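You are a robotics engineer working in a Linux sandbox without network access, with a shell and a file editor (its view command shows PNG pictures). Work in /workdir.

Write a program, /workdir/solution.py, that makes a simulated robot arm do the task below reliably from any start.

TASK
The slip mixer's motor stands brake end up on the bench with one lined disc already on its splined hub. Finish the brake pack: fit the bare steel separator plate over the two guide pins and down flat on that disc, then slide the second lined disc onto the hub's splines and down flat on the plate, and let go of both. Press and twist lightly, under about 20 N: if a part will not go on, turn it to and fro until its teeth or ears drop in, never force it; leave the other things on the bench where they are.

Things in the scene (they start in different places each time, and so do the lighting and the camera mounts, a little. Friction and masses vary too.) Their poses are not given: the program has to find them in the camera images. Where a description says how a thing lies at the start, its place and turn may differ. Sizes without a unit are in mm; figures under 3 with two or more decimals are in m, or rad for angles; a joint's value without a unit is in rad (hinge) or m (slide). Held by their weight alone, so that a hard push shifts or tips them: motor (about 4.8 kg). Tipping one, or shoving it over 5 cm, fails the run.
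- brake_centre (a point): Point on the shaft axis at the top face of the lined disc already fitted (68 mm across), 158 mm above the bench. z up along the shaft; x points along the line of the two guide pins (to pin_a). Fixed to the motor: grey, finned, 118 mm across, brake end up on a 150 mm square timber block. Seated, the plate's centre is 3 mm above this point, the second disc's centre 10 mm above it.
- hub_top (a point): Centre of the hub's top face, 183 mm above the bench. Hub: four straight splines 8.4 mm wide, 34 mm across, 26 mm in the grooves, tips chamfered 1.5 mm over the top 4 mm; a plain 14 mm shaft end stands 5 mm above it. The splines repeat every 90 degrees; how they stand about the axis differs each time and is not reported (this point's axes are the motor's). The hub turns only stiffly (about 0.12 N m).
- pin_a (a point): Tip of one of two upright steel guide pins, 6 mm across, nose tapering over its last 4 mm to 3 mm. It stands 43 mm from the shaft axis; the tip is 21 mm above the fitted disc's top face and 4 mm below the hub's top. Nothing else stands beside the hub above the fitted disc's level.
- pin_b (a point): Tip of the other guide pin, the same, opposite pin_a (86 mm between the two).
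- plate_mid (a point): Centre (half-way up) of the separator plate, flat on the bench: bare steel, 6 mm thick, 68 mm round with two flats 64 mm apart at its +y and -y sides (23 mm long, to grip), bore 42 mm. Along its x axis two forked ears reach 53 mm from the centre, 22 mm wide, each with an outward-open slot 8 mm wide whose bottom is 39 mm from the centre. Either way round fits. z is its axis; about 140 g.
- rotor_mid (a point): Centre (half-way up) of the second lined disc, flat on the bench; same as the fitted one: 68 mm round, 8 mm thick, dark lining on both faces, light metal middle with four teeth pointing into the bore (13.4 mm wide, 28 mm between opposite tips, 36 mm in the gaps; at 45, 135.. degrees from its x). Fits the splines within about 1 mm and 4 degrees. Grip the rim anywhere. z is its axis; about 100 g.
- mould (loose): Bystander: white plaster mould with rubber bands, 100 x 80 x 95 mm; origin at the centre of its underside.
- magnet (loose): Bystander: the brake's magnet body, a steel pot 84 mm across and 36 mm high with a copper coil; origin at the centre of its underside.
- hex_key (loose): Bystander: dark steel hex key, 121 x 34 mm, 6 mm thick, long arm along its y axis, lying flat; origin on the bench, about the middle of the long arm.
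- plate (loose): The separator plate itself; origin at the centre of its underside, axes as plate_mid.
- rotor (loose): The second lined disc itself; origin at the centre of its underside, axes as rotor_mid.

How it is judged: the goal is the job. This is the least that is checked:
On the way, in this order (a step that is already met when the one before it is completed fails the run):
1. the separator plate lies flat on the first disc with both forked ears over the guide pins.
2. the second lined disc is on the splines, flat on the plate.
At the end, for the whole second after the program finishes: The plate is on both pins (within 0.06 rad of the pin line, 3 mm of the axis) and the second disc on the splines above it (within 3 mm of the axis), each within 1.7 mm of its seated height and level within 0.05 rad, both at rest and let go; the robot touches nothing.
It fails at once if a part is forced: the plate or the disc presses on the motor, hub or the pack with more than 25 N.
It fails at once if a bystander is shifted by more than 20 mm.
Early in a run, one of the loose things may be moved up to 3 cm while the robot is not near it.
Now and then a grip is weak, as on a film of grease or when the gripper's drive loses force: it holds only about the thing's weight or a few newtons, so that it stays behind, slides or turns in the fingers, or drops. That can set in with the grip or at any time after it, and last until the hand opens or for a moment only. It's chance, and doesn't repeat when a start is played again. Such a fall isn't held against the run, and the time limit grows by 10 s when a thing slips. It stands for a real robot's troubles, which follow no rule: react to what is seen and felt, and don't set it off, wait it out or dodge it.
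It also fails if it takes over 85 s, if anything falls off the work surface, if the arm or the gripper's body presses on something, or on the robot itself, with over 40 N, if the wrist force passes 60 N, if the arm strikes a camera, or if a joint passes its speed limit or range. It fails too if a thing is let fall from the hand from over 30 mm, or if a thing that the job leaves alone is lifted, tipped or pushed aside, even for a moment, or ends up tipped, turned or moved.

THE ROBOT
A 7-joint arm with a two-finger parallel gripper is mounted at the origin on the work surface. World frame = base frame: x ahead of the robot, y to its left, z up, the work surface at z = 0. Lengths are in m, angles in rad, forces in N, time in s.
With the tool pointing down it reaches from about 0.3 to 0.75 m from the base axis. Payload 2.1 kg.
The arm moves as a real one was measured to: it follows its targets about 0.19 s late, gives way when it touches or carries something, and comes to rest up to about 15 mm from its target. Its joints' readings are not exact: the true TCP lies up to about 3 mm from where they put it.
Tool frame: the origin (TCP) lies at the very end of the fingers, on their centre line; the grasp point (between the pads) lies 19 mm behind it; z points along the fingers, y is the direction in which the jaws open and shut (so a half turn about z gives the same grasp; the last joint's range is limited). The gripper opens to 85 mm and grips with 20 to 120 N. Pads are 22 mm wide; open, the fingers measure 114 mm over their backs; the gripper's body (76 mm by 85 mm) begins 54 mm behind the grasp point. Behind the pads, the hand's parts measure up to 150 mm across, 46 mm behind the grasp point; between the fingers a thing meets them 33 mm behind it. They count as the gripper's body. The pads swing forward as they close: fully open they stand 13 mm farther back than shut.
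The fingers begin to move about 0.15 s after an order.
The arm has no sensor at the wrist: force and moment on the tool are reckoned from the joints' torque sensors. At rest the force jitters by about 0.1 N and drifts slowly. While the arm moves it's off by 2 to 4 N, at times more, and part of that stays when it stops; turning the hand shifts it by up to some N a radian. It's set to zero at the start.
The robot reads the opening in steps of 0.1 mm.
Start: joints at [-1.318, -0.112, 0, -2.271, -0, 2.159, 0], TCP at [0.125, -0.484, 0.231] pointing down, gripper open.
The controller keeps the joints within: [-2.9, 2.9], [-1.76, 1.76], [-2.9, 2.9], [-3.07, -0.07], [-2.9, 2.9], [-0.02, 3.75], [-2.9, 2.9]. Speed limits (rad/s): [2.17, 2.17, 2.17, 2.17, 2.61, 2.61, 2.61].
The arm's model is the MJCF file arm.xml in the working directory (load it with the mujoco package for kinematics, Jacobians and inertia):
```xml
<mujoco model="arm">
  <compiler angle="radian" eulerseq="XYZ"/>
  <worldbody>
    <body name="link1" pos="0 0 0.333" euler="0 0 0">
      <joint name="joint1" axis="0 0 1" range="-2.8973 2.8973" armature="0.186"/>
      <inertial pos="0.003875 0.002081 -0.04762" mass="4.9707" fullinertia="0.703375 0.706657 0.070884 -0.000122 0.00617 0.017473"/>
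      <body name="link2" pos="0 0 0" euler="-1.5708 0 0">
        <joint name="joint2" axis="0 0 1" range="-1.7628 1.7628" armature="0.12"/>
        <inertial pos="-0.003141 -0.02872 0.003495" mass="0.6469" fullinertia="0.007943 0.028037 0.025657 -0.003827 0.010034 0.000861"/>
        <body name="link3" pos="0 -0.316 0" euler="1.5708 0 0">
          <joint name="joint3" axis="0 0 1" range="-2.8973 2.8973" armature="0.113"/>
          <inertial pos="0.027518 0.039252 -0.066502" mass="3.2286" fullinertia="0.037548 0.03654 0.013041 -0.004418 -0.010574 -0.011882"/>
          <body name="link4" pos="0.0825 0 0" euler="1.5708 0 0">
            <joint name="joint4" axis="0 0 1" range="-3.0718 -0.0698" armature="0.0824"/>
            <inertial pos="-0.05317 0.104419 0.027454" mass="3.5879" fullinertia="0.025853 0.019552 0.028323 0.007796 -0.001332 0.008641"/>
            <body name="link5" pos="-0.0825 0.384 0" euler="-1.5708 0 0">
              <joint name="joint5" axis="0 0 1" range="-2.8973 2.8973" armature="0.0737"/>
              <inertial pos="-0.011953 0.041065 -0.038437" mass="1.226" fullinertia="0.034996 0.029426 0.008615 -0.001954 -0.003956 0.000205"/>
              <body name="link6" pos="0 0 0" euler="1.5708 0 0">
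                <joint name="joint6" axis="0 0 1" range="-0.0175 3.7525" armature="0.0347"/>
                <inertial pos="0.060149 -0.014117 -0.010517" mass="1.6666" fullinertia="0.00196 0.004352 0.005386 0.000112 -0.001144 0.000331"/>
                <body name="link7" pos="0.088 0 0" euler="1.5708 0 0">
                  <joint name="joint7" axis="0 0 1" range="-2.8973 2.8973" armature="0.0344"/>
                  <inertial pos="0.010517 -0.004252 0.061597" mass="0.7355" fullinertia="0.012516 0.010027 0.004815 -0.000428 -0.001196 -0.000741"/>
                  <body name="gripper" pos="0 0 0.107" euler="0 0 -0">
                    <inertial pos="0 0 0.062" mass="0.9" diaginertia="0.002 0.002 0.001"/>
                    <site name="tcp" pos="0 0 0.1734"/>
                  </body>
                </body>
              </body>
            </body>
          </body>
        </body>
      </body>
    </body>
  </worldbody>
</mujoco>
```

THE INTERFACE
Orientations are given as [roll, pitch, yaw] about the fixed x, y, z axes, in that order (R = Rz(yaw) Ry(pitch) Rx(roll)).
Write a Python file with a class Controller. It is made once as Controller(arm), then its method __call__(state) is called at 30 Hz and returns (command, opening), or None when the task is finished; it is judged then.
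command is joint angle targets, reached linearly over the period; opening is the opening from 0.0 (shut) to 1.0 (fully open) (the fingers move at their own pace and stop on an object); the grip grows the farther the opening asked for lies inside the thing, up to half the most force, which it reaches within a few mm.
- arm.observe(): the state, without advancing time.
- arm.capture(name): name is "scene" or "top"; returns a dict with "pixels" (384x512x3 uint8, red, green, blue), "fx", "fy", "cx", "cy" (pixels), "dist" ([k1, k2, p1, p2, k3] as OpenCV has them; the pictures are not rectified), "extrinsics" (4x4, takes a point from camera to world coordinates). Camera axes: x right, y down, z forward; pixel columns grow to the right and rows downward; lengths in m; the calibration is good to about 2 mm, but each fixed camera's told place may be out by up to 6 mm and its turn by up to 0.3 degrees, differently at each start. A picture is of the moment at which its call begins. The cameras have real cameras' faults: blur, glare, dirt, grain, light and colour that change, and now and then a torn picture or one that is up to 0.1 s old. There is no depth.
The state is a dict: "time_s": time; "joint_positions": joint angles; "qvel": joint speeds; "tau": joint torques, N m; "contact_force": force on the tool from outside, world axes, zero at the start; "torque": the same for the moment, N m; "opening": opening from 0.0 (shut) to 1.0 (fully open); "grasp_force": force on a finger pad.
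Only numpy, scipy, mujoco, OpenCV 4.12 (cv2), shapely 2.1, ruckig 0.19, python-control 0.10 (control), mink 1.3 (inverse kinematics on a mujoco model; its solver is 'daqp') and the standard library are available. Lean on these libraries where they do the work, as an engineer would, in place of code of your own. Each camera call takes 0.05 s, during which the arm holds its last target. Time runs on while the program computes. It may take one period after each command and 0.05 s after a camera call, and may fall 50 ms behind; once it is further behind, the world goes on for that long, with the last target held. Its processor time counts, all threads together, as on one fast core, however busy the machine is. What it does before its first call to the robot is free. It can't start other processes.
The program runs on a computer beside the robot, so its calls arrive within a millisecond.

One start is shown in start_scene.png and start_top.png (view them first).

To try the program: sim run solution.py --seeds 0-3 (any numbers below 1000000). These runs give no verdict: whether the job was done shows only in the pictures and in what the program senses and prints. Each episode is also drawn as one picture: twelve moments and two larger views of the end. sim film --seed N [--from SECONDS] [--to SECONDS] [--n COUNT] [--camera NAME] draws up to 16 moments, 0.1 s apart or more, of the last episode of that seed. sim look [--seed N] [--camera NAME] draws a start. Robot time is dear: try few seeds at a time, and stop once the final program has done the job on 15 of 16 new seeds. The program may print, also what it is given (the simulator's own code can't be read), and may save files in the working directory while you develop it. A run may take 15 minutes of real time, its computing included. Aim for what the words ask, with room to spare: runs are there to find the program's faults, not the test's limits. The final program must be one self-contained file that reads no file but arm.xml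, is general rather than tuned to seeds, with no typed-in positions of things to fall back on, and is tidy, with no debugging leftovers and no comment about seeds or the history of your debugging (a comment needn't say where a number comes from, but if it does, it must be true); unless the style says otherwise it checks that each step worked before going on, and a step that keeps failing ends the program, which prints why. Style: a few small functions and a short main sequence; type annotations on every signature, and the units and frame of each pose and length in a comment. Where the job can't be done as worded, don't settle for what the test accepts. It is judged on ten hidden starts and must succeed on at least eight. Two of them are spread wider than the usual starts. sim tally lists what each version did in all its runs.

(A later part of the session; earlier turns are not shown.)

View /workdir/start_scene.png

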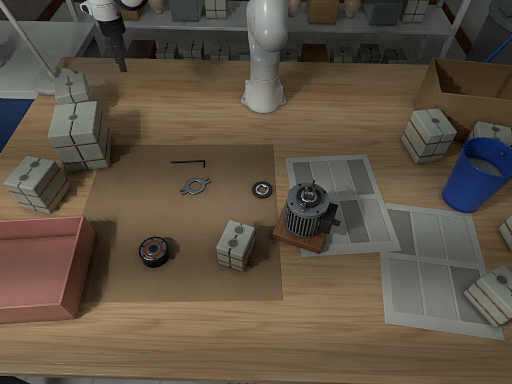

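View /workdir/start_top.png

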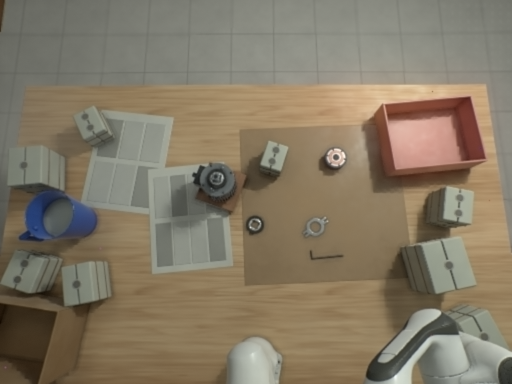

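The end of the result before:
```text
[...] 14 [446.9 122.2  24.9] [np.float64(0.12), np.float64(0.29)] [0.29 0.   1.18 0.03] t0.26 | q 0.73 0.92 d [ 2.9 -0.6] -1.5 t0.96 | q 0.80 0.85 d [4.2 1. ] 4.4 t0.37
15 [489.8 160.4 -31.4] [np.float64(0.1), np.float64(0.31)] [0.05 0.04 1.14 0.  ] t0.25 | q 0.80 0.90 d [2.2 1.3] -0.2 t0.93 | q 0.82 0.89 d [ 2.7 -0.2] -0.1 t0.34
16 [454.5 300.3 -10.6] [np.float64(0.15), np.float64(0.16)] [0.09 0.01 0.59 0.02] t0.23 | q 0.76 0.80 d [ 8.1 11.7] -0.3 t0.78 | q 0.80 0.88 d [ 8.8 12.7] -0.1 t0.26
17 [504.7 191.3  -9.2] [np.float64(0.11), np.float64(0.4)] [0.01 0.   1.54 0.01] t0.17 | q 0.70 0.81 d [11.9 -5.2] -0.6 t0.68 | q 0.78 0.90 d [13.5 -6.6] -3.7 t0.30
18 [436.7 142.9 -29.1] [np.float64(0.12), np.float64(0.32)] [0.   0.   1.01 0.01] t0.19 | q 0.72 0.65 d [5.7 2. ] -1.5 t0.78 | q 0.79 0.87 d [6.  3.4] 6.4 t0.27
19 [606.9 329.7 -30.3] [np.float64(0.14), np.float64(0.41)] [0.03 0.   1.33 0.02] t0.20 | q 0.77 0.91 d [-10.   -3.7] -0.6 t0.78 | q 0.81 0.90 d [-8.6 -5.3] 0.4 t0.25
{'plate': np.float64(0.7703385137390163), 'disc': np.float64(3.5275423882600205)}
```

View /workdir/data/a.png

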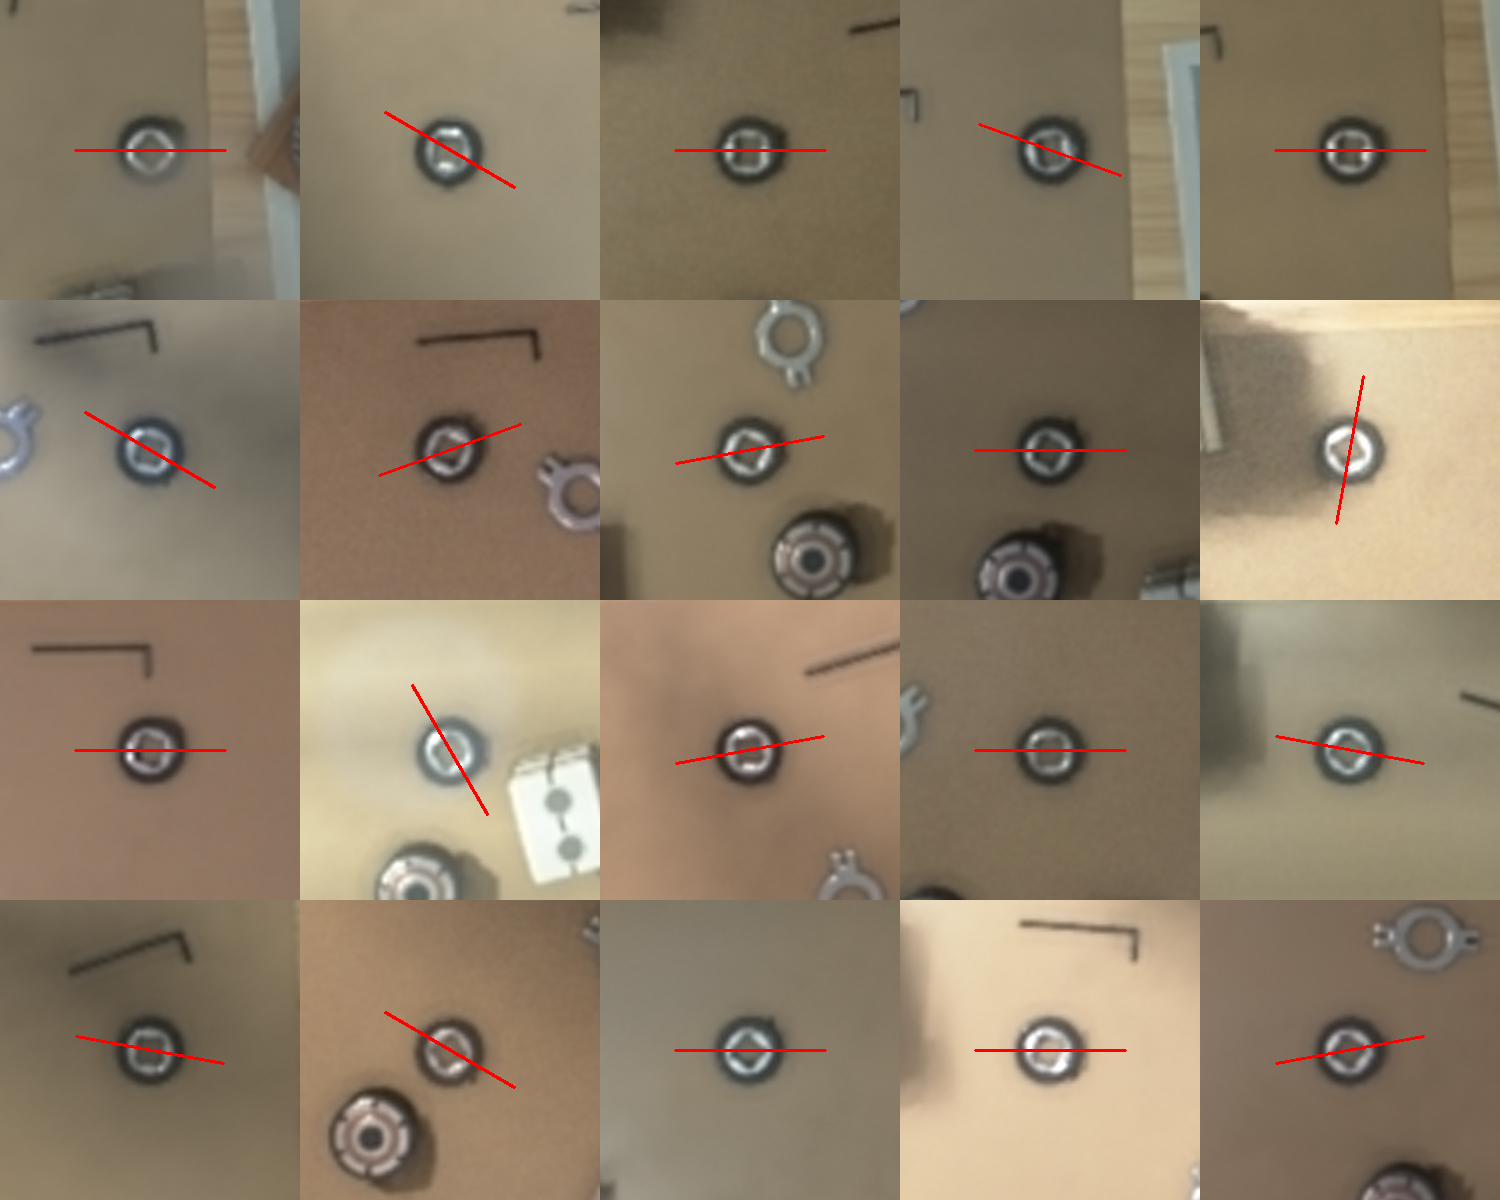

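```bash
cd /workdir; python - <<'E'
s=open('solution.py').read()
s=s.replace('''CARRY_LEVEL = 0.215  # m, TCP: a held part clears the motor
HOVER_LEVEL = 0.125  # m, TCP: the fingers clear the loose things
''','''CARRY_LEVEL = 0.225  # m, TCP: a held part clears the motor
HOVER_LEVEL = 0.11  # m, TCP: the open fingers clear the loose things
''').replace("FAST, NEAR, TOUCH, TWIST = (0.45, 1.4), (0.06, 1.2), (0.02, 0.5), (0.01, 0.45)","FAST, NEAR, TOUCH, TWIST = (0.4, 1.0), (0.06, 1.2), (0.02, 0.5), (0.01, 0.45)\nPRESS = 6.0  # N, downward while a part is turned or slid home")
s=s.replace('''    twist: float  # rad, hand yaw either side of the pin line within which it must drop in
''','''    sweep: tuple[float, ...]  # rad from the pin line: hand yaw to centre it at, then to turn it to
''').replace("0.714, 0.12)","0.714, (0.0, 0.12, -0.12))").replace("0.765, 0.84)","0.765, (0.84, -0.84))")
s+='''

# ---------------------------------------------------------------- moving

# The arm's own controller, as fitted to a logged run: springs and dampers at the joints
# (N m/rad, N m s/rad) and at the TCP (x, y, z, then rotations), and dry friction (N m).
JOINT_SPRING, TCP_SPRING = np.diag([40, 30, 50, 25, 35, 25, 10]), np.diag([400] * 3 + [15] * 3)
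JOINT_DAMPER, TCP_DAMPER = np.diag([5.8, 7.3, 6, 5.8, 3, 2.8, 1.3]), np.diag([33] * 3 + [2] * 3)
FRICTION = np.array([0.66, 0.79, 0.56, 0.56, 0.63, 0.68, 0.38])


def tips_behind(opening: float) -> float:
    """How far (m) the fingertips stand behind the TCP; they swing on a 57.5 mm link."""
    return 0.0575 * (np.cos(0.1) - np.cos(0.8 * opening - 0.1))


class Hand:
    """Moves the hand along smooth paths, making up for the arm's lag, sag and friction."""

    def __init__(self, state: dict) -> None:
        self.model = mujoco.MjModel.from_xml_path("arm.xml")
        self.actual, self.ik = mink.Configuration(self.model), mink.Configuration(self.model)
        self.ik.update(state["joint_positions"])
        self.tasks = [mink.FrameTask("tcp", "site", 1.0, 1.0), mink.PostureTask(self.model, np.eye(7)[2])]
        self.tasks[1].set_target(np.zeros(7))  # keeps the elbow upright
        self.limits = [mink.ConfigurationLimit(self.model)]
        self.planner, self.path = ruckig.Ruckig(4, DT), ruckig.InputParameter(4)
        self.path.synchronization = ruckig.Synchronization.Phase
        self.opening, self.press = 1.0, 0.0  # asked for; N downward, which frees the height
        self.held: Part | None = None
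        self.datum = 0.0  # m, the fingertips' reckoned height when they last touched the bench
        self.sag = np.zeros(7)  # N m, integral term
        self.read(state)
        self.stop()

    def read(self, state: dict) -> None:
        """Take in the robot's state."""
        self.state = state
        self.actual.update(state["joint_positions"])
        site = self.actual.data.site("tcp")
        self.pose = np.r_[site.xpos, np.arctan2(site.xmat[3], site.xmat[0])]
        self.jacobian = np.zeros((6, 7))
        mujoco.mj_jacSite(self.model, self.actual.data, self.jacobian[:3], self.jacobian[3:], site.id)
        self.velocity = self.jacobian[:3] @ state["qvel"]  # m/s
        self.level = self.pose[2] + tips_behind(state["opening"]) - self.datum  # m, fingertips

    def joints_for(self, pose: Array) -> Array:
        """Joint angles for a hand pose close to the last one."""
        down = mink.SO3.from_rpy_radians(np.pi, 0.0, pose[3])
        self.tasks[0].set_target(mink.SE3.from_rotation_and_translation(down, pose[:3]))
        for _ in range(2):
            self.ik.integrate_inplace(mink.solve_ik(self.ik, self.tasks, 1.0, "daqp", limits=self.limits), 1.0)
        return self.ik.q

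    def stop(self) -> None:
        """Give up the path and stay where the hand is."""
        self.goal = self.pose.copy()  # the path's present point
        self.path.current_velocity = self.path.current_acceleration = [0.0] * 4
        self.recent = deque([self.joints_for(self.goal)] * 5, maxlen=5)
        self.lag = np.zeros(3)

    def pivot(self, ahead: float) -> None:
        """Make poses refer to the point `ahead` (m) of the TCP along the hand's x axis."""
        self.model.site("tcp").pos[0] = ahead
        self.ik.update()
        self.read(self.state)
        self.stop()

    def command(self) -> Array:
        """Joint targets that make the arm's springs pull with the wanted torque."""
        joints, jacobian, past = self.state["joint_positions"], self.jacobian, self.recent
        if self.press:
            self.goal[2] = self.pose[2]
        past.append(self.joints_for(self.goal))
        keep = np.eye(7)  # projects out up-and-down motion while pressing
        if self.press:
            keep -= np.outer(np.linalg.pinv(jacobian)[:, 2], jacobian[2])
        speed = keep @ (past[4] - past[3]) / DT
        acceleration = keep @ (past[4] - 2 * past[3] + past[2]) / DT**2
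        error = keep @ ((past[0] + past[1]) / 2 - joints)  # against what is due after the delay
        coming = error + 0.09 * keep @ ((past[1] - past[0]) / DT - self.state["qvel"])
        self.lag = jacobian[:3] @ error  # m
        spring = JOINT_SPRING + jacobian.T @ TCP_SPRING @ jacobian
        damper = JOINT_DAMPER + jacobian.T @ TCP_DAMPER @ jacobian
        self.sag += 2.0 * DT * spring @ np.clip(error, -0.005, 0.005)
        torque = self.actual.get_inertia_matrix() @ acceleration + damper @ speed + 0.9 * spring @ coming
        torque += FRICTION * np.tanh((0.4 * speed + coming) / 0.0005) + self.sag - self.press * jacobian[2]
        return past[4] + np.linalg.solve(spring, torque)

    def wait(self, seconds: float = DT) -> Steps:
        """Let time pass, watching the grip."""
        for _ in range(round(seconds / DT)):
            yield
            if self.held and self.state["opening"] < self.held.opening - 0.07:
                name, self.held = self.held.name, None
                raise Dropped(f"the {name} slipped out of the fingers")

    def move(self, pose: Any, speed: tuple[float, float], until: Callable[[], bool] = lambda: False) -> Steps:
        """Go to a hand pose. Returns True at once, still under way, if `until` comes true."""
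        path, out, target = self.path, ruckig.OutputParameter(4), np.array(pose, float)
        way = abs(target[:3] - self.goal[:3]) + 1e-9
        path.max_velocity = [*(speed[0] * np.maximum(way / np.linalg.norm(way), 0.4)), speed[1]]
        path.max_acceleration = [1.2 if speed is FAST else 0.25] * 3 + [4.0]
        path.max_jerk = [6.0 if speed is FAST else 3.0] * 3 + [30.0]
        free, settling = self.state["contact_force"], 4  # N; periods for the arm to catch up
        while settling:
            if self.press:
                target[2] = self.goal[2]
            path.current_position, path.target_position = self.goal, target
            settling -= self.planner.update(path, out) == ruckig.Result.Finished
            out.pass_to_input(path)
            self.goal = np.array(out.new_position)
            yield from self.wait()
            if until():
                return True
            if np.linalg.norm(self.state["contact_force"] - free) > 18:
                self.stop()
                raise Failed("the hand ran into something")
        return False

    def rise(self, height: float, speed: tuple[float, float] = FAST) -> Steps:
        """Go straight up or down to `height` (m, TCP); a fast move returns shortly before its end."""
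        yield from self.move([*self.goal[:2], height, self.goal[3]], speed,
                             lambda: speed is FAST and abs(self.goal[2] - height) < 0.012)

    def touch(self, shift: Any) -> Steps:
        """Creep by `shift` (m) until stopped. Returns the point reached, or None if nothing was met."""
        direction = np.array(shift) / np.linalg.norm(shift)
        points, speeds = [], [0.0]

        def blocked() -> bool:
            points.append(self.pose[:3])
            speeds.append(self.velocity @ direction)
            behind = self.lag @ direction
            stalled = max(speeds) > 0.7 * TOUCH[0] and speeds[-1] < 0.15 * TOUCH[0]
            return behind > (0.0008 if stalled else 0.003)

        if not (yield from self.move(self.goal + np.r_[shift, 0.0], TOUCH, blocked)):
            return None
        self.stop()
        return max(points, key=lambda point: point @ direction)

    def lower(self, level: float) -> Steps:
        """Creep down until stopped, the fingertips no farther than `level`. True if stopped."""
        return (yield from self.touch([0, 0, min(level - self.level, -0.001)])) is not None

    def grip(self, part: Part) -> Steps:
        """Close gently on `part` and check that it is held."""
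        for self.opening in np.linspace(1.0, part.opening - 0.03, 14):
            yield from self.wait()
        self.opening = GRIP
        yield from self.wait(0.35)
        if abs(self.state["opening"] - part.opening) > 0.05 or self.state["grasp_force"] < 20:
            raise Failed(f"no firm grip on the {part.name}")
        self.held = part

    def release(self) -> Steps:
        """Stop pressing and open the fingers."""
        self.held, self.press, self.opening = None, 0.0, 1.0
        yield from self.wait(0.45)


# ---------------------------------------------------------------- the job


class Job:
    """The steps of the assembly."""

    def __init__(self, hand: Hand, eyes: Eyes) -> None:
        self.hand, self.eyes, self.home = hand, eyes, hand.pose.copy()
        self.motor = find_motor(eyes.look(5))  # flat pose, as seen
        self.axis = self.motor[:2].copy()  # (x, y), refined by touch
        self.pin_yaw = self.easy_yaw(self.motor)
        self.centred: Array | None = None  # flat TCP pose at which a part was last on the axis
        self.source = self.home  # hand pose at the last pick from the bench
        self.teeth = 0.0  # rad, the held part's yaw in the hand

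    @staticmethod
    def easy_yaw(pose: Array) -> float:
        """Of the two hand yaws for a flat pose, the one that turns the last joint less."""
        bearing = np.arctan2(pose[1], pose[0])
        return bearing + wrap(pose[2] - bearing, np.pi)

    def travel(self, pose: Any) -> Steps:
        """Go up, across above everything, and down to a hand pose."""
        hand = self.hand
        if np.linalg.norm(hand.goal[:2] - pose[:2]) > 0.03:
            yield from hand.rise(CARRY_LEVEL)
            yield from hand.move([*pose[:2], CARRY_LEVEL, pose[3]], FAST,
                                 lambda: np.linalg.norm(hand.goal[:2] - pose[:2]) < 0.02)
        yield from hand.move(pose, FAST)

    def sight(self, part: Part) -> Steps:
        """Flat pose of `part` on the bench and the views showing it; backs off if the arm hides it."""
        try:
            return self.eyes.find(part, self.eyes.look(), WORKSPACE, self.motor)
        except Failed:
            yield from self.travel(self.home)
            return self.eyes.find(part, self.eyes.look(), WORKSPACE, self.motor)

    def fetch(self, part: Part) -> Steps:
        """Pick `part` off the bench, with the fingertips level with its underside."""
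        hand = self.hand
        pose, views = yield from self.sight(part)
        yaw = self.easy_yaw(pose if part is PLATE else np.r_[pose[:2], clearest_yaw(views, pose[:2])])
        yield from self.travel(np.r_[pose[:2], HOVER_LEVEL, yaw])
        area = pose[:2] + grid(-0.11, 0.11, -0.11, 0.11, CELL)
        again, _ = self.eyes.find(part, self.eyes.look(), area, self.motor)
        if np.linalg.norm(again[:2] - pose[:2]) > 0.003 or abs(wrap(again[2] - pose[2], part.symmetry)) > 0.1:
            print(f"the {part.name} has moved")
            pose, yaw = again, self.easy_yaw(again) if part is PLATE else yaw
            yield from hand.move([*pose[:2], HOVER_LEVEL, yaw], FAST)
        for aside in (0.0, 0.005, -0.005):  # m along the jaws, if a finger comes down on the part
            yield from hand.move([*(pose[:2] + aside * heading(yaw + np.pi / 2)), 0.001, yaw], FAST)
            if not (yield from hand.lower(-0.01)):
                raise Failed("the bench was not felt")
            if hand.level < part.thickness - 0.0015:
                break
            yield from hand.rise(0.001, NEAR)
        hand.press = 3.0  # the closing fingers swing forward and lift the hand
        yield from hand.grip(part)
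        hand.press, hand.datum = 0.0, hand.datum + hand.level
        hand.stop()
        self.source, self.teeth = hand.pose.copy(), wrap(pose[2] - hand.pose[3], part.symmetry)

    def put_back(self) -> Steps:
        """Set the held part down where it was picked up."""
        yield from self.travel(self.source + [0, 0, 0.045, 0])
        yield from self.hand.lower(-0.01)

    def regrip(self, part: Part, top: float) -> Steps:
        """Take hold again of `part`, which rests on the motor with its top at level `top`."""
        hand = self.hand
        yield from hand.release()
        yield from hand.rise(top - part.thickness + hand.datum - tips_behind(part.opening), NEAR)
        yield from hand.grip(part)

    def slide(self, poses: list[Array]) -> Steps:
        """Press lightly while going through flat poses. True as soon as the part drops."""
        hand, rest, dropped = self.hand, self.hand.level, False
        hand.press = PRESS
        for x, y, yaw in poses:
            if dropped := (yield from hand.move([x, y, 0.0, yaw], TWIST, lambda: hand.level < rest - 0.0015)):
                break
        hand.press = 0.0
        hand.stop()
        return dropped

    def sink(self, part: Part) -> Steps:
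        """Let `part` down under light pressure, rocking it if it sticks. True if it reaches its seat."""
        hand = self.hand
        for _ in range(3):
            yield from hand.lower(part.seat - 0.005)
            if hand.level < part.seat + 0.003:
                return True
            here = hand.pose[[0, 1, 3]]
            if hand.level > HUB_LEVEL - 0.008 or not (yield from self.slide([here + [0, 0, a] for a in (0.04, -0.04)])):
                break
        return False

    def land(self, part: Part) -> Steps:
        """Bring `part` down around the shaft end. True if it goes straight to its seat."""
        hand = self.hand
        above = SHAFT_LEVEL + 0.006 + hand.datum - tips_behind(part.opening)
        yield from self.travel(np.r_[self.axis, above, self.pin_yaw])
        if (yield from self.sink(part)):
            return True
        if hand.level > SHAFT_LEVEL - 0.001:
            here, along = hand.pose[[0, 1, 3]], np.r_[heading(self.pin_yaw), 0.0]
            if not (yield from self.slide([here + 0.007 * along, here - 0.007 * along])):
                raise Askew(f"the {part.name} will not pass the shaft end")
            return (yield from self.sink(part))
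        return False

    def centre(self, part: Part) -> Steps:
        """Feel the shaft end from four sides with the bore, and stop midway."""
        hand = self.hand
        for direction in turn(hand.goal[3] + self.teeth).T:
            start, ends = hand.goal.copy(), []
            for side in (1, -1):
                end = yield from hand.touch(np.r_[side * (2 * part.play + 0.005) * direction, 0.0])
                if end is None:
                    yield from hand.touch(start[:3] - hand.goal[:3])
                    raise Failed(f"the {part.name} does not stop against the shaft")
                ends.append(end[:2])
                hand.goal[2:] = start[2:]
            middle = np.mean(ends, 0)
            yield from hand.move([*middle, *start[2:]], NEAR)
        span = (ends[0] - ends[1]) @ direction
        if part is DISC and abs(span - 2 * part.play) > 0.003:
            raise Failed(f"the {part.name} has shifted in the fingers")

    def note_centred(self) -> None:
        """Place the axis from the hand's pose with a part centred on it.

        The jaws centre a part only along their own line, so the axis lies somewhere on the
        hand's x axis. Two such lines at different yaws cross on it.
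        """
        hand, ahead = self.hand, 0.0
        x_axis = heading(hand.goal[3])
        tcp = hand.goal[:2] - hand.model.site("tcp").pos[0] * x_axis
        if self.centred is not None and abs(np.sin(hand.goal[3] - self.centred[2])) > 0.5:
            ahead = np.linalg.solve(np.column_stack([x_axis, heading(self.centred[2])]), self.centred[:2] - tcp)[0]
        ahead = np.clip(ahead, -0.011, 0.011)  # m, the pads' half width
        self.centred, self.axis = np.r_[tcp, hand.goal[3]], tcp + ahead * x_axis
        hand.pivot(ahead)

    def fit(self, part: Part) -> Steps:
        """Work the held part down onto its seat."""
        hand = self.hand
        if (yield from self.land(part)):
            return self.note_centred()
        for side in (1, -1, 1, -1):
            if hand.level < HUB_LEVEL - 0.008:
                raise Failed(f"the {part.name} sticks part way down")
            first, *rest = self.pin_yaw + side * np.array(part.sweep)
            yield from hand.rise(hand.pose[2] + 0.0018, NEAR)
            yield from hand.move([*hand.goal[:3], first], NEAR)
            yield from self.centre(part)
            self.note_centred()
            yield from hand.move([*self.axis, hand.goal[2], first], NEAR)
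            if (yield from self.sink(part)):
                return
            yield from self.slide([np.r_[self.axis, yaw] for yaw in rest])
            if (yield from self.sink(part)):
                return
        raise Failed(f"the {part.name} will not drop in")

    def feel_pack(self, part: Part) -> Steps:
        """Level of the top of the pack, felt with the fingertips on either side of the hub."""
        hand = self.hand
        clear = SHAFT_LEVEL + 0.012 + hand.datum - tips_behind(FEEL)
        yield from hand.rise(clear)
        hand.opening = FEEL
        yield from hand.move([*self.axis, clear, hand.goal[3]], FAST)
        yield from hand.wait(0.2)
        yield from hand.lower(part.seat - 0.005)
        top = hand.level
        yield from hand.rise(hand.pose[2] + 0.004, NEAR)
        return top

    def install(self, part: Part) -> Steps:
        """Fit `part`, let go and check its height; start again from wherever it is if that fails."""
        hand, top = self.hand, None
        for _ in range(5):
            try:
                yield from self.fetch(part) if top is None else self.regrip(part, top)
                yield from self.fit(part)
            except Failed as why:
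                print(why)
                if hand.held and (isinstance(why, Askew) or hand.level > SHAFT_LEVEL + 0.01):
                    yield from self.put_back()
            yield from hand.release()
            hand.pivot(0.0)
            top = None
            if np.linalg.norm(hand.pose[:2] - self.axis) < 0.06:
                felt = yield from self.feel_pack(part)
                excess = felt - part.seat - part.thickness
                print(f"the pack's top is {excess * 1000:+.1f} mm from that of a seated {part.name}")
                if excess > 0.0035:
                    top = felt
                    continue
            else:
                excess = -np.inf
            hand.opening = 1.0
            yield from hand.move([*hand.goal[:2], CARRY_LEVEL, hand.goal[3]], FAST)
            if excess > -0.0035:
                return
        raise Failed(f"the {part.name} could not be fitted")


class Controller:
    """Runs the job, one control period per call."""

    def __init__(self, arm: Any) -> None:
        self.eyes, self.hand = Eyes(arm), Hand(arm.observe())
        self.steps = self.main()

    def main(self) -> Steps:
        """The whole job."""
        job = Job(self.hand, self.eyes)
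        yield from job.install(PLATE)
        yield from job.install(DISC)
        print("the brake pack is complete")

    def __call__(self, state: dict) -> tuple[Array, float] | None:
        self.hand.read(state)
        try:
            next(self.steps)
        except StopIteration:
            return None
        except Failed as why:
            print(f"giving up: {why}")
            return None
        return self.hand.command(), float(self.hand.opening)
'''
open('solution.py','w').write(s)
E
cat > dev/m1.py <<'E'
import sys,os,io,contextlib,pickle; sys.path.insert(0,'/workdir'); os.chdir('/workdir')
from mock import *; import solution as Z
from multiprocessing import Pool
def stack(g):
    o=[]
    while g is not None and hasattr(g,'gi_code'): o.append(g.gi_code.co_name); g=g.gi_yieldfrom
    return '/'.join(x for x in o[2:] if x not in('wait','move'))
def run(a):
    seed,mode=a; S=Sim(seed); r=np.random.default_rng(seed+99); out=io.StringIO()
    if mode:
        t0=r.uniform(6,42); dur=r.choice([.3,1,99]); f=r.choice([.6,1.,2.,3.]); st={}
        def weak(s):
            if 'on' not in st and s.d.time>t0 and s.grip>20: st['on']=s.d.time; print(f'[weak {s.d.time:.1f} {dur} {f} {stack(c.steps)}]')
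            if 'on' in st and s.ops[-1]>.95: st['off']=1
            return f if 'on' in st and 'off' not in st and s.d.time<st['on']+dur else None
        S.weak=weak
    Z.find_motor=lambda v:S.motor+np.r_[S.cam+r.normal(0,.001,2),r.normal(0,.007)]
    Z.clearest_yaw=lambda v,c:r.normal(0,.5)
    Z.Eyes.look=lambda s,n=3:S.advance(.5)
    def find(s,part,v,area,m):
        p=S.pose(part.name); S.advance(.7 if area is Z.WORKSPACE else .2)
        if p[2]>.003: raise Z.Failed('not in sight')
        return np.r_[p[:2]+S.cam+r.normal(0,.0005,2),Z.wrap(p[3]+r.normal(0,.012 if part is Z.PLATE else .04),part.symmetry)],None
    Z.Eyes.find=find; log=[]
    with contextlib.redirect_stdout(out):
        c=Z.Controller(S)
        while S.d.time<110:
            o=c(S.observe())
            if o is None: break
            h=c.hand; log.append(dict(h.state,pose=h.pose,goal=h.goal.copy(),lag=h.lag,level=h.level,tag=stack(c.steps),F=S.F.copy(),plate=S.pose('plate'),disc=S.pose('disc'),press=h.press,motor=S.motor))
            S.advance(1/30,*o)
    pickle.dump(log,open(f'data/mock{seed}.pkl','wb'))
    n=sum(1 for a,b in zip(log,log[1:]) if 'centre' in b['tag'] and 'centre' not in a['tag'])
    txt=out.getvalue().replace("the pack's top is ",'').replace('mm from that of a seated ','').replace('the brake pack is complete','done').replace('\n','; ')
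    return f'{seed} {S.verdict()} t={S.d.time:.1f} peak {S.peak:.1f} side {S.peak_side:.1f} centres {n} vmax {max((abs(l["qvel"])/[2.17,2.17,2.17,2.17,2.61,2.61,2.61]).max() for l in log):.2f} '+txt
if __name__=='__main__':
    a,b=map(int,sys.argv[1].split('-'))
    with Pool(4) as p:
        for x in p.imap(run,[(s,len(sys.argv)>2) for s in range(a,b+1)]): print(x,flush=True)
E
cat > dev/pl.py <<'E'
import pickle,sys,numpy as np,matplotlib.pyplot as plt
L=pickle.load(open(sys.argv[1],'rb')); t0,t1=(map(float,sys.argv[2:4]) if len(sys.argv)>2 else (0,999))
L=[l for l in L if t0<=l['time_s']<=t1]; g=lambda k:np.array([l[k] for l in L]); t=g('time_s'); P=g('pose'); G=g('goal'); tag=g('tag')
c=np.median(P[['centre' in x or 'sink' in x or 'slide' in x for x in tag]],0) if any('sink' in x or 'slide' in x or 'centre' in x for x in tag) else P[-1]
f,a=plt.subplots(6,1,figsize=(20,16),sharex=True)
a[0].plot(t,(P-c)[:,:2]*1e3); a[0].plot(t,(G-c)[:,:2]*1e3,':'); a[0].set_ylim(-18,18); a[0].set_ylabel('xy')
lv=g('level')*1e3; a[1].plot(t,lv); a[1].plot(t,lv+160,'g'); a[1].set_ylim(152,200); a[1].set_ylabel('level')
a[2].plot(t,g('lag')*1e3); a[2].set_ylim(-4,4); a[2].set_ylabel('lag')
a[3].plot(t,g('contact_force')); a[3].set_ylabel('F')
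a[4].plot(t,np.degrees(P[:,3]),t,g('opening')*100,t,g('grasp_force'))
if 'disc' in L[0]:
    for k in('plate','disc'): a[5].plot(t,(g(k)[:,:2]-L[0]['motor'][:2])*1e3); a[1].plot(t,g(k)[:,2]*1e3,':')
    a[5].set_ylim(-3,3)
else: a[5].plot(t,g('tilt')); a[5].set_ylim(-1.5,1.5)
for i in range(1,len(t)):
    if tag[i]!=tag[i-1]: a[0].text(t[i],19,tag[i].replace('fit/',''),rotation=90,fontsize=7); a[0].axvline(t[i],c='k',lw=.3)
for x in a:x.grid()
plt.tight_layout(); plt.savefig('/workdir/data/a.png',dpi=95)
E
export OMP_NUM_THREADS=1 OPENBLAS_NUM_THREADS=1; time python dev/m1.py 0-7; python dev/pl.py data/mock0.pkl
```

View /workdir/data/a.png

```text
0 True t=56.1 peak 8.6 side 8.0 centres 3 vmax 0.57 +0.3 plate; the hand ran into something; the hand ran into something; +0.3 disc; done; 
1 False t=61.2 peak 16.4 side 11.8 centres 2 vmax 0.59 +0.2 plate; the hand ran into something; +19.0 disc; the hand ran into something; +16.6 disc; no firm grip on the disc; +6.1 disc; no firm grip on the disc; +5.7 disc; no firm grip on the disc; +6.0 disc; giving up: the disc could not be fitted; 
2 False t=37.9 peak 14.2 side 10.3 centres 0 vmax 0.39 the hand ran into something; the hand ran into something; +5.5 plate; no firm grip on the plate; +6.0 plate; no firm grip on the plate; +5.9 plate; no firm grip on the plate; +5.8 plate; giving up: the plate could not be fitted; 
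3 True t=50.7 peak 11.4 side 6.4 centres 2 vmax 0.52 the hand ran into something; +0.4 plate; +0.3 disc; done; 
4 True t=47.2 peak 9.5 side 6.0 centres 2 vmax 0.66 +0.3 plate; the disc has moved; the hand ran into something; +0.4 disc; done; 
5 False t=40.2 peak 8.6 side 8.4 centres 2 vmax 0.56 +0.6 plate; the hand ran into something; giving up: the hand ran into something; 
6 True t=48.8 peak 9.3 side 6.2 centres 2 vmax 0.66 +0.2 plate; the hand ran into something; +0.4 disc; done; 
7 False t=16.4 peak 5.9 side 2.3 centres 0 vmax 0.42 giving up: the hand ran into something; 

real	1m12.768s
user	3m58.469s
sys	0m0.927s
```

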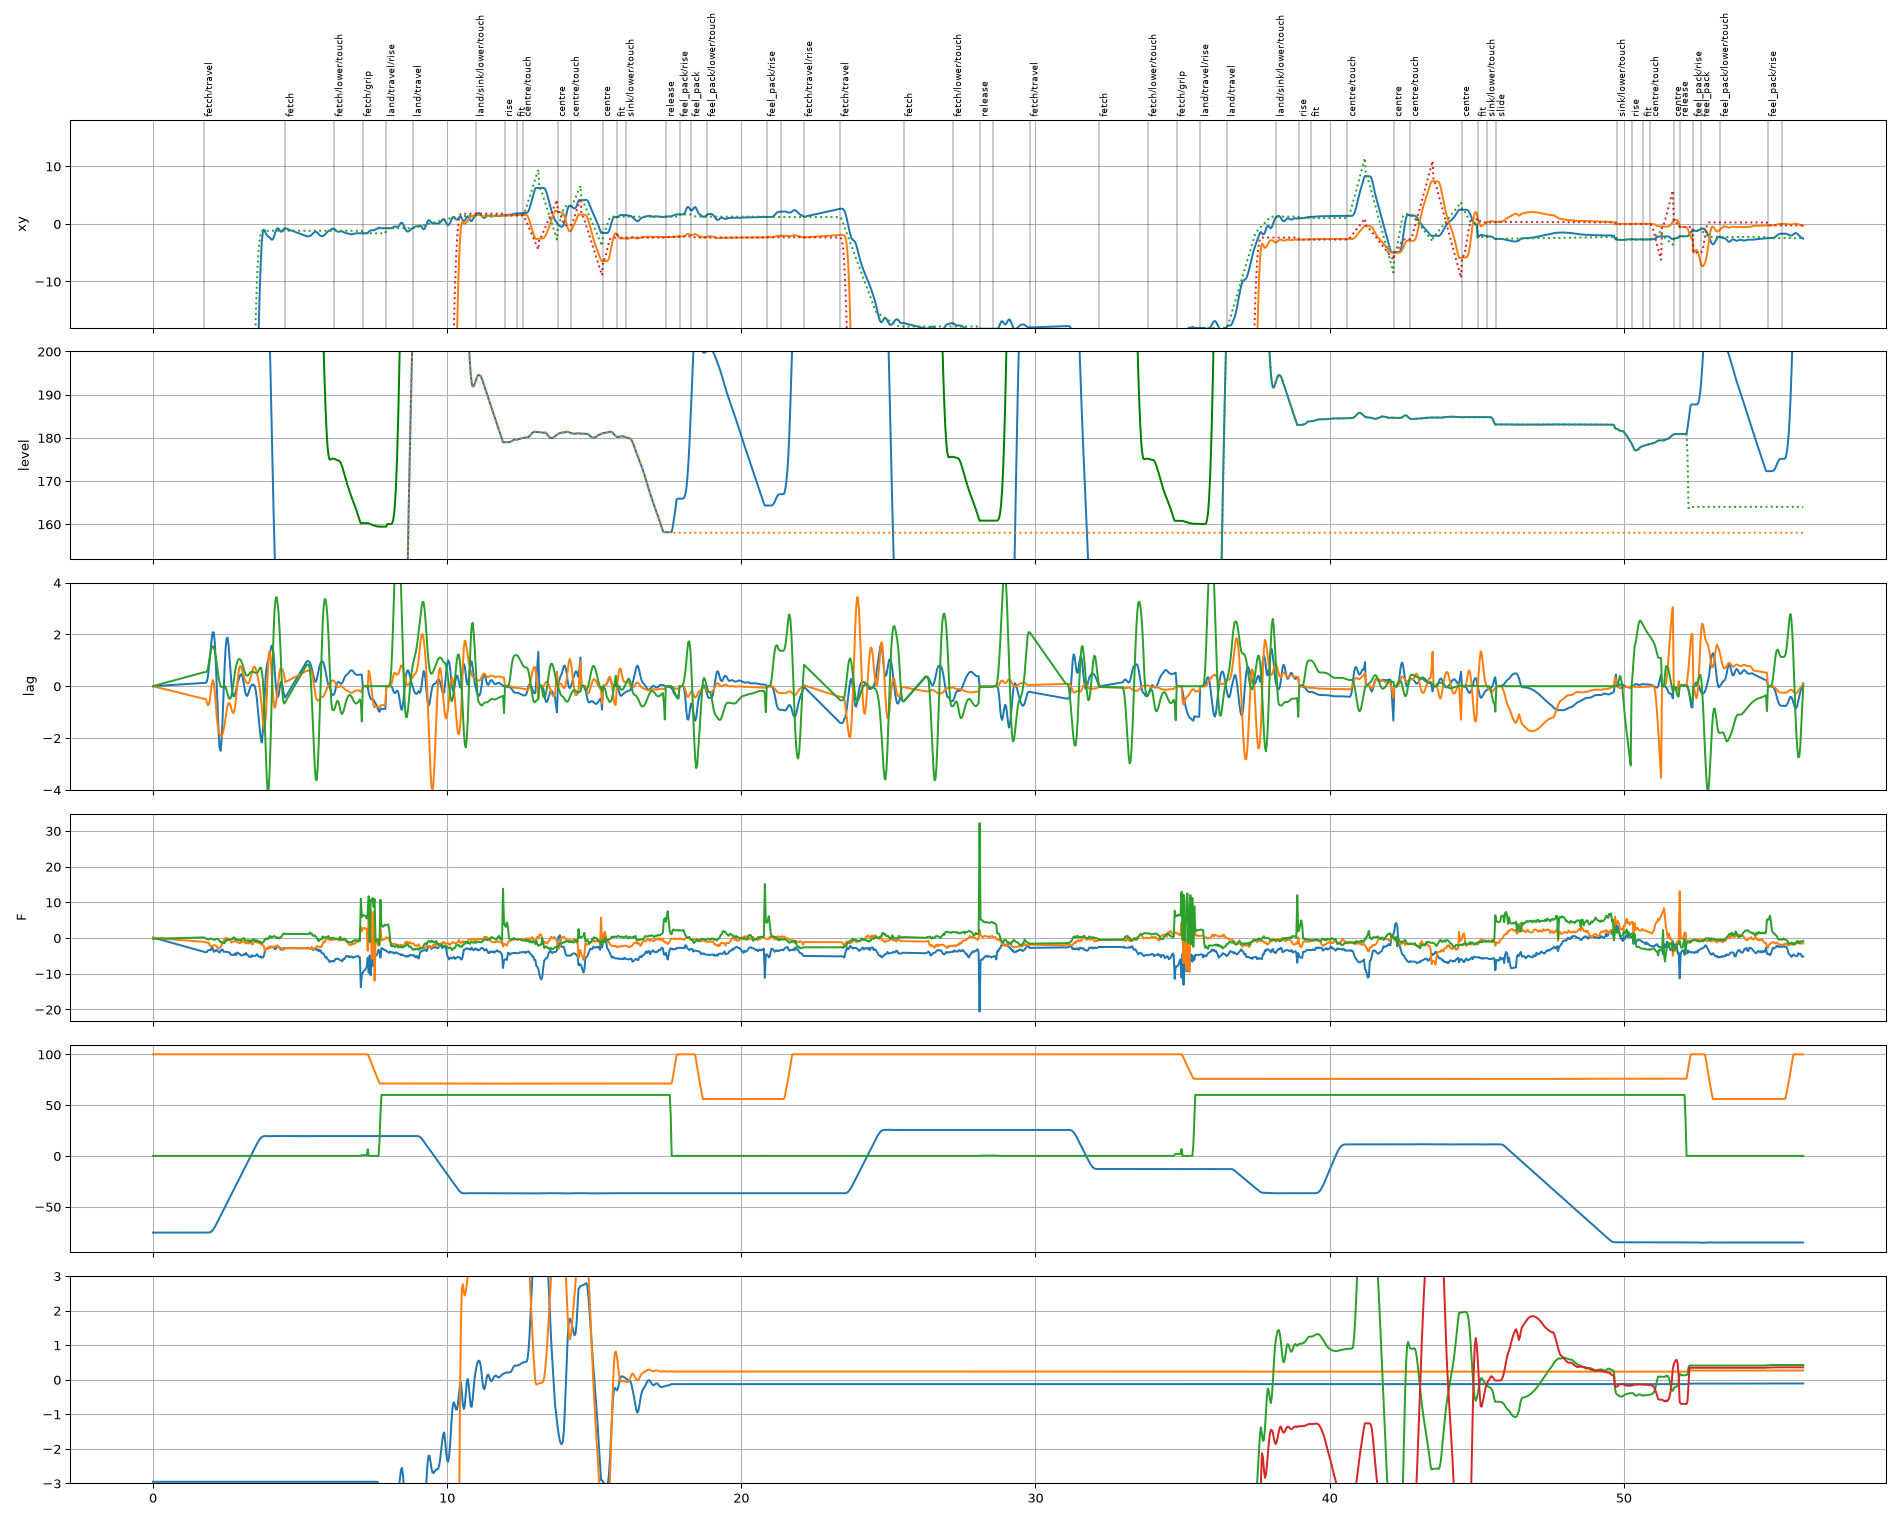

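```bash
cd /workdir; python - <<'E'
s=open('solution.py').read()
def rep(a,b):
    global s
    assert s.count(a)==1,(s.count(a),a); s=s.replace(a,b)
def between(a,b,new):
    global s
    i=s.index(a); j=s.index(b,i); s=s[:i]+new+s[j:]
rep("FAST, NEAR, TOUCH, TWIST = (0.4, 1.0), (0.06, 1.2), (0.02, 0.5), (0.01, 0.45)\nPRESS = 6.0  # N, downward while a part is turned or slid home","FAST, NEAR, TOUCH = (0.4, 1.0), (0.06, 1.2), (0.02, 0.5)\nSEARCH_FORCE, SEAT_FORCE = 5.0, 10.0  # N, downward")
rep("then to turn it to\n","then to turn it to\n    twist: float  # rad/s, while it is turned\n")
rep("(0.0, 0.12, -0.12))","(0.0, 0.1, -0.1), 0.1)"); rep("(0.84, -0.84))","(0.84, -0.84), 0.45)")
rep("        self.read(state)\n        self.stop()\n\n    def read","        self.forces = deque(maxlen=3)  # N, the last few readings\n        self.read(state)\n        self.stop()\n\n    def read")
rep("        self.state = state\n","        self.state = state\n        self.forces.append(state[\"contact_force\"])\n        self.force = np.median(self.forces, 0)\n")
rep('free, settling = self.state["contact_force"], 4','free, settling = self.force, 4')
rep('np.linalg.norm(self.state["contact_force"] - free) > 18','np.linalg.norm(self.force - free) > 18')
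rep("self.lag = np.zeros(3)","self.lag = np.zeros(6)"); rep("self.lag = jacobian[:3] @ error  # m","self.lag = jacobian @ error  # m, then rad"); rep("self.lag @ direction","self.lag[:3] @ direction")
rep("self.sag += 2.0 * DT","self.sag += (KI if self.press else 2.0) * DT"); rep("+ 0.9 * spring @ coming","+ (KP if self.press else 0.9) * spring @ coming")
rep("DT = 1 / 30  # s\n","DT = 1 / 30  # s\nKI, KP = 6.0, 1.3\n")
between("    def slide(self","    def centre(",'''    def slide(self, part: Part, poses: list[Array]) -> Steps:
        """Press `part` lightly while going through flat poses. True as soon as it drops."""
        hand, rest, sag = self.hand, self.hand.level, self.hand.sag.copy()

        def dropped() -> bool:
            return hand.level < rest - 0.001

        def dropped_or_binding() -> bool:
            return dropped() or abs(hand.lag[5]) > 0.004 + 0.06 * part.twist

        hand.press = SEARCH_FORCE
        for x, y, yaw in poses:
            if (yield from hand.move([x, y, 0.0, yaw], (0.01, part.twist), dropped_or_binding)):
                hand.stop()
            if dropped():
                break
        hand.press, hand.sag = 0.0, sag  # what it took to overcome the rubbing is not needed now
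        hand.stop()
        return dropped()

    def sink(self, part: Part) -> Steps:
        """Press `part` down as far as it goes, giving way sideways. True if it reaches its seat."""
        hand, levels = self.hand, deque([np.inf], maxlen=10)
        while levels[0] - hand.level > 0.0003 and hand.level > part.seat - 0.005:
            levels.append(hand.level)
            hand.press = np.clip(SEAT_FORCE + 180 * hand.velocity[2], 3.0, SEAT_FORCE)
            hand.goal += 0.1 * (hand.pose - hand.goal)
            yield from hand.wait()
        hand.press = 0.0
        hand.stop()
        return hand.level < part.seat + 0.003

    def set_down(self, part: Part) -> Steps:
        """Lower `part` until it rests, and press it on if it is past the hub's top. True if seated."""
        yield from self.hand.lower(part.seat - 0.005)
        return self.hand.level < HUB_LEVEL - 0.002 and (yield from self.sink(part))

    def land(self, part: Part) -> Steps:
        """Bring `part` down around the shaft end. True if it goes straight to its seat."""
        hand = self.hand
        above = SHAFT_LEVEL + 0.007 + hand.datum - tips_behind(part.opening)
        yield from self.travel(np.r_[self.axis, above, self.pin_yaw])
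        if (yield from self.set_down(part)):
            return True
        if hand.level > SHAFT_LEVEL - 0.002:
            here, along = hand.pose[[0, 1, 3]], np.r_[heading(self.pin_yaw), 0.0]
            if not (yield from self.slide(part, [here + 0.007 * along, here - 0.007 * along])):
                raise Askew(f"the {part.name} will not pass the shaft end")
            return (yield from self.set_down(part))
        return False

''')
rep('''            if (yield from self.sink(part)):
                return
            yield from self.slide([np.r_[self.axis, yaw] for yaw in rest])
            if (yield from self.sink(part)):
                return
''','''            if (yield from self.set_down(part)):
                return
            dropped = yield from self.slide(part, [np.r_[self.axis, yaw] for yaw in rest])
            if dropped and (yield from self.sink(part)):
                return
''')
open('solution.py','w').write(s)
E
export OMP_NUM_THREADS=1 OPENBLAS_NUM_THREADS=1; time python dev/m1.py 0-11; python dev/pl.py data/mock2.pkl
```

View /workdir/data/a.png

```text
0 True t=48.3 peak 11.2 side 5.4 centres 2 vmax 0.58 +0.3 plate; +0.3 disc; done; 
1 True t=41.9 peak 12.2 side 7.5 centres 1 vmax 0.59 +0.2 plate; -0.0 disc; done; 
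2 True t=49.8 peak 10.9 side 6.4 centres 2 vmax 0.55 +0.3 plate; the disc has moved; +0.2 disc; done; 
3 True t=42.2 peak 11.4 side 6.4 centres 1 vmax 0.52 +0.4 plate; +0.3 disc; done; 
4 True t=48.9 peak 10.8 side 5.8 centres 2 vmax 0.66 +0.3 plate; the disc has moved; +0.4 disc; done; 
5 True t=42.9 peak 11.3 side 5.5 centres 1 vmax 0.57 +0.5 plate; +0.7 disc; done; 
6 True t=49.4 peak 13.4 side 7.2 centres 2 vmax 0.66 +0.1 plate; +0.4 disc; done; 
7 True t=50.2 peak 11.7 side 5.4 centres 2 vmax 0.47 +0.1 plate; +0.0 disc; done; 
8 True t=51.5 peak 11.3 side 5.2 centres 2 vmax 0.48 +0.1 plate; +0.4 disc; done; 
9 True t=56.0 peak 11.5 side 6.7 centres 3 vmax 0.51 +0.2 plate; +0.1 disc; done; 
10 True t=50.8 peak 13.3 side 5.4 centres 2 vmax 0.47 +0.2 plate; +0.3 disc; done; 
11 True t=46.2 peak 11.2 side 5.9 centres 2 vmax 0.51 +0.3 plate; +0.3 disc; done; 

real	2m26.204s
user	9m22.156s
sys	0m0.797s
```

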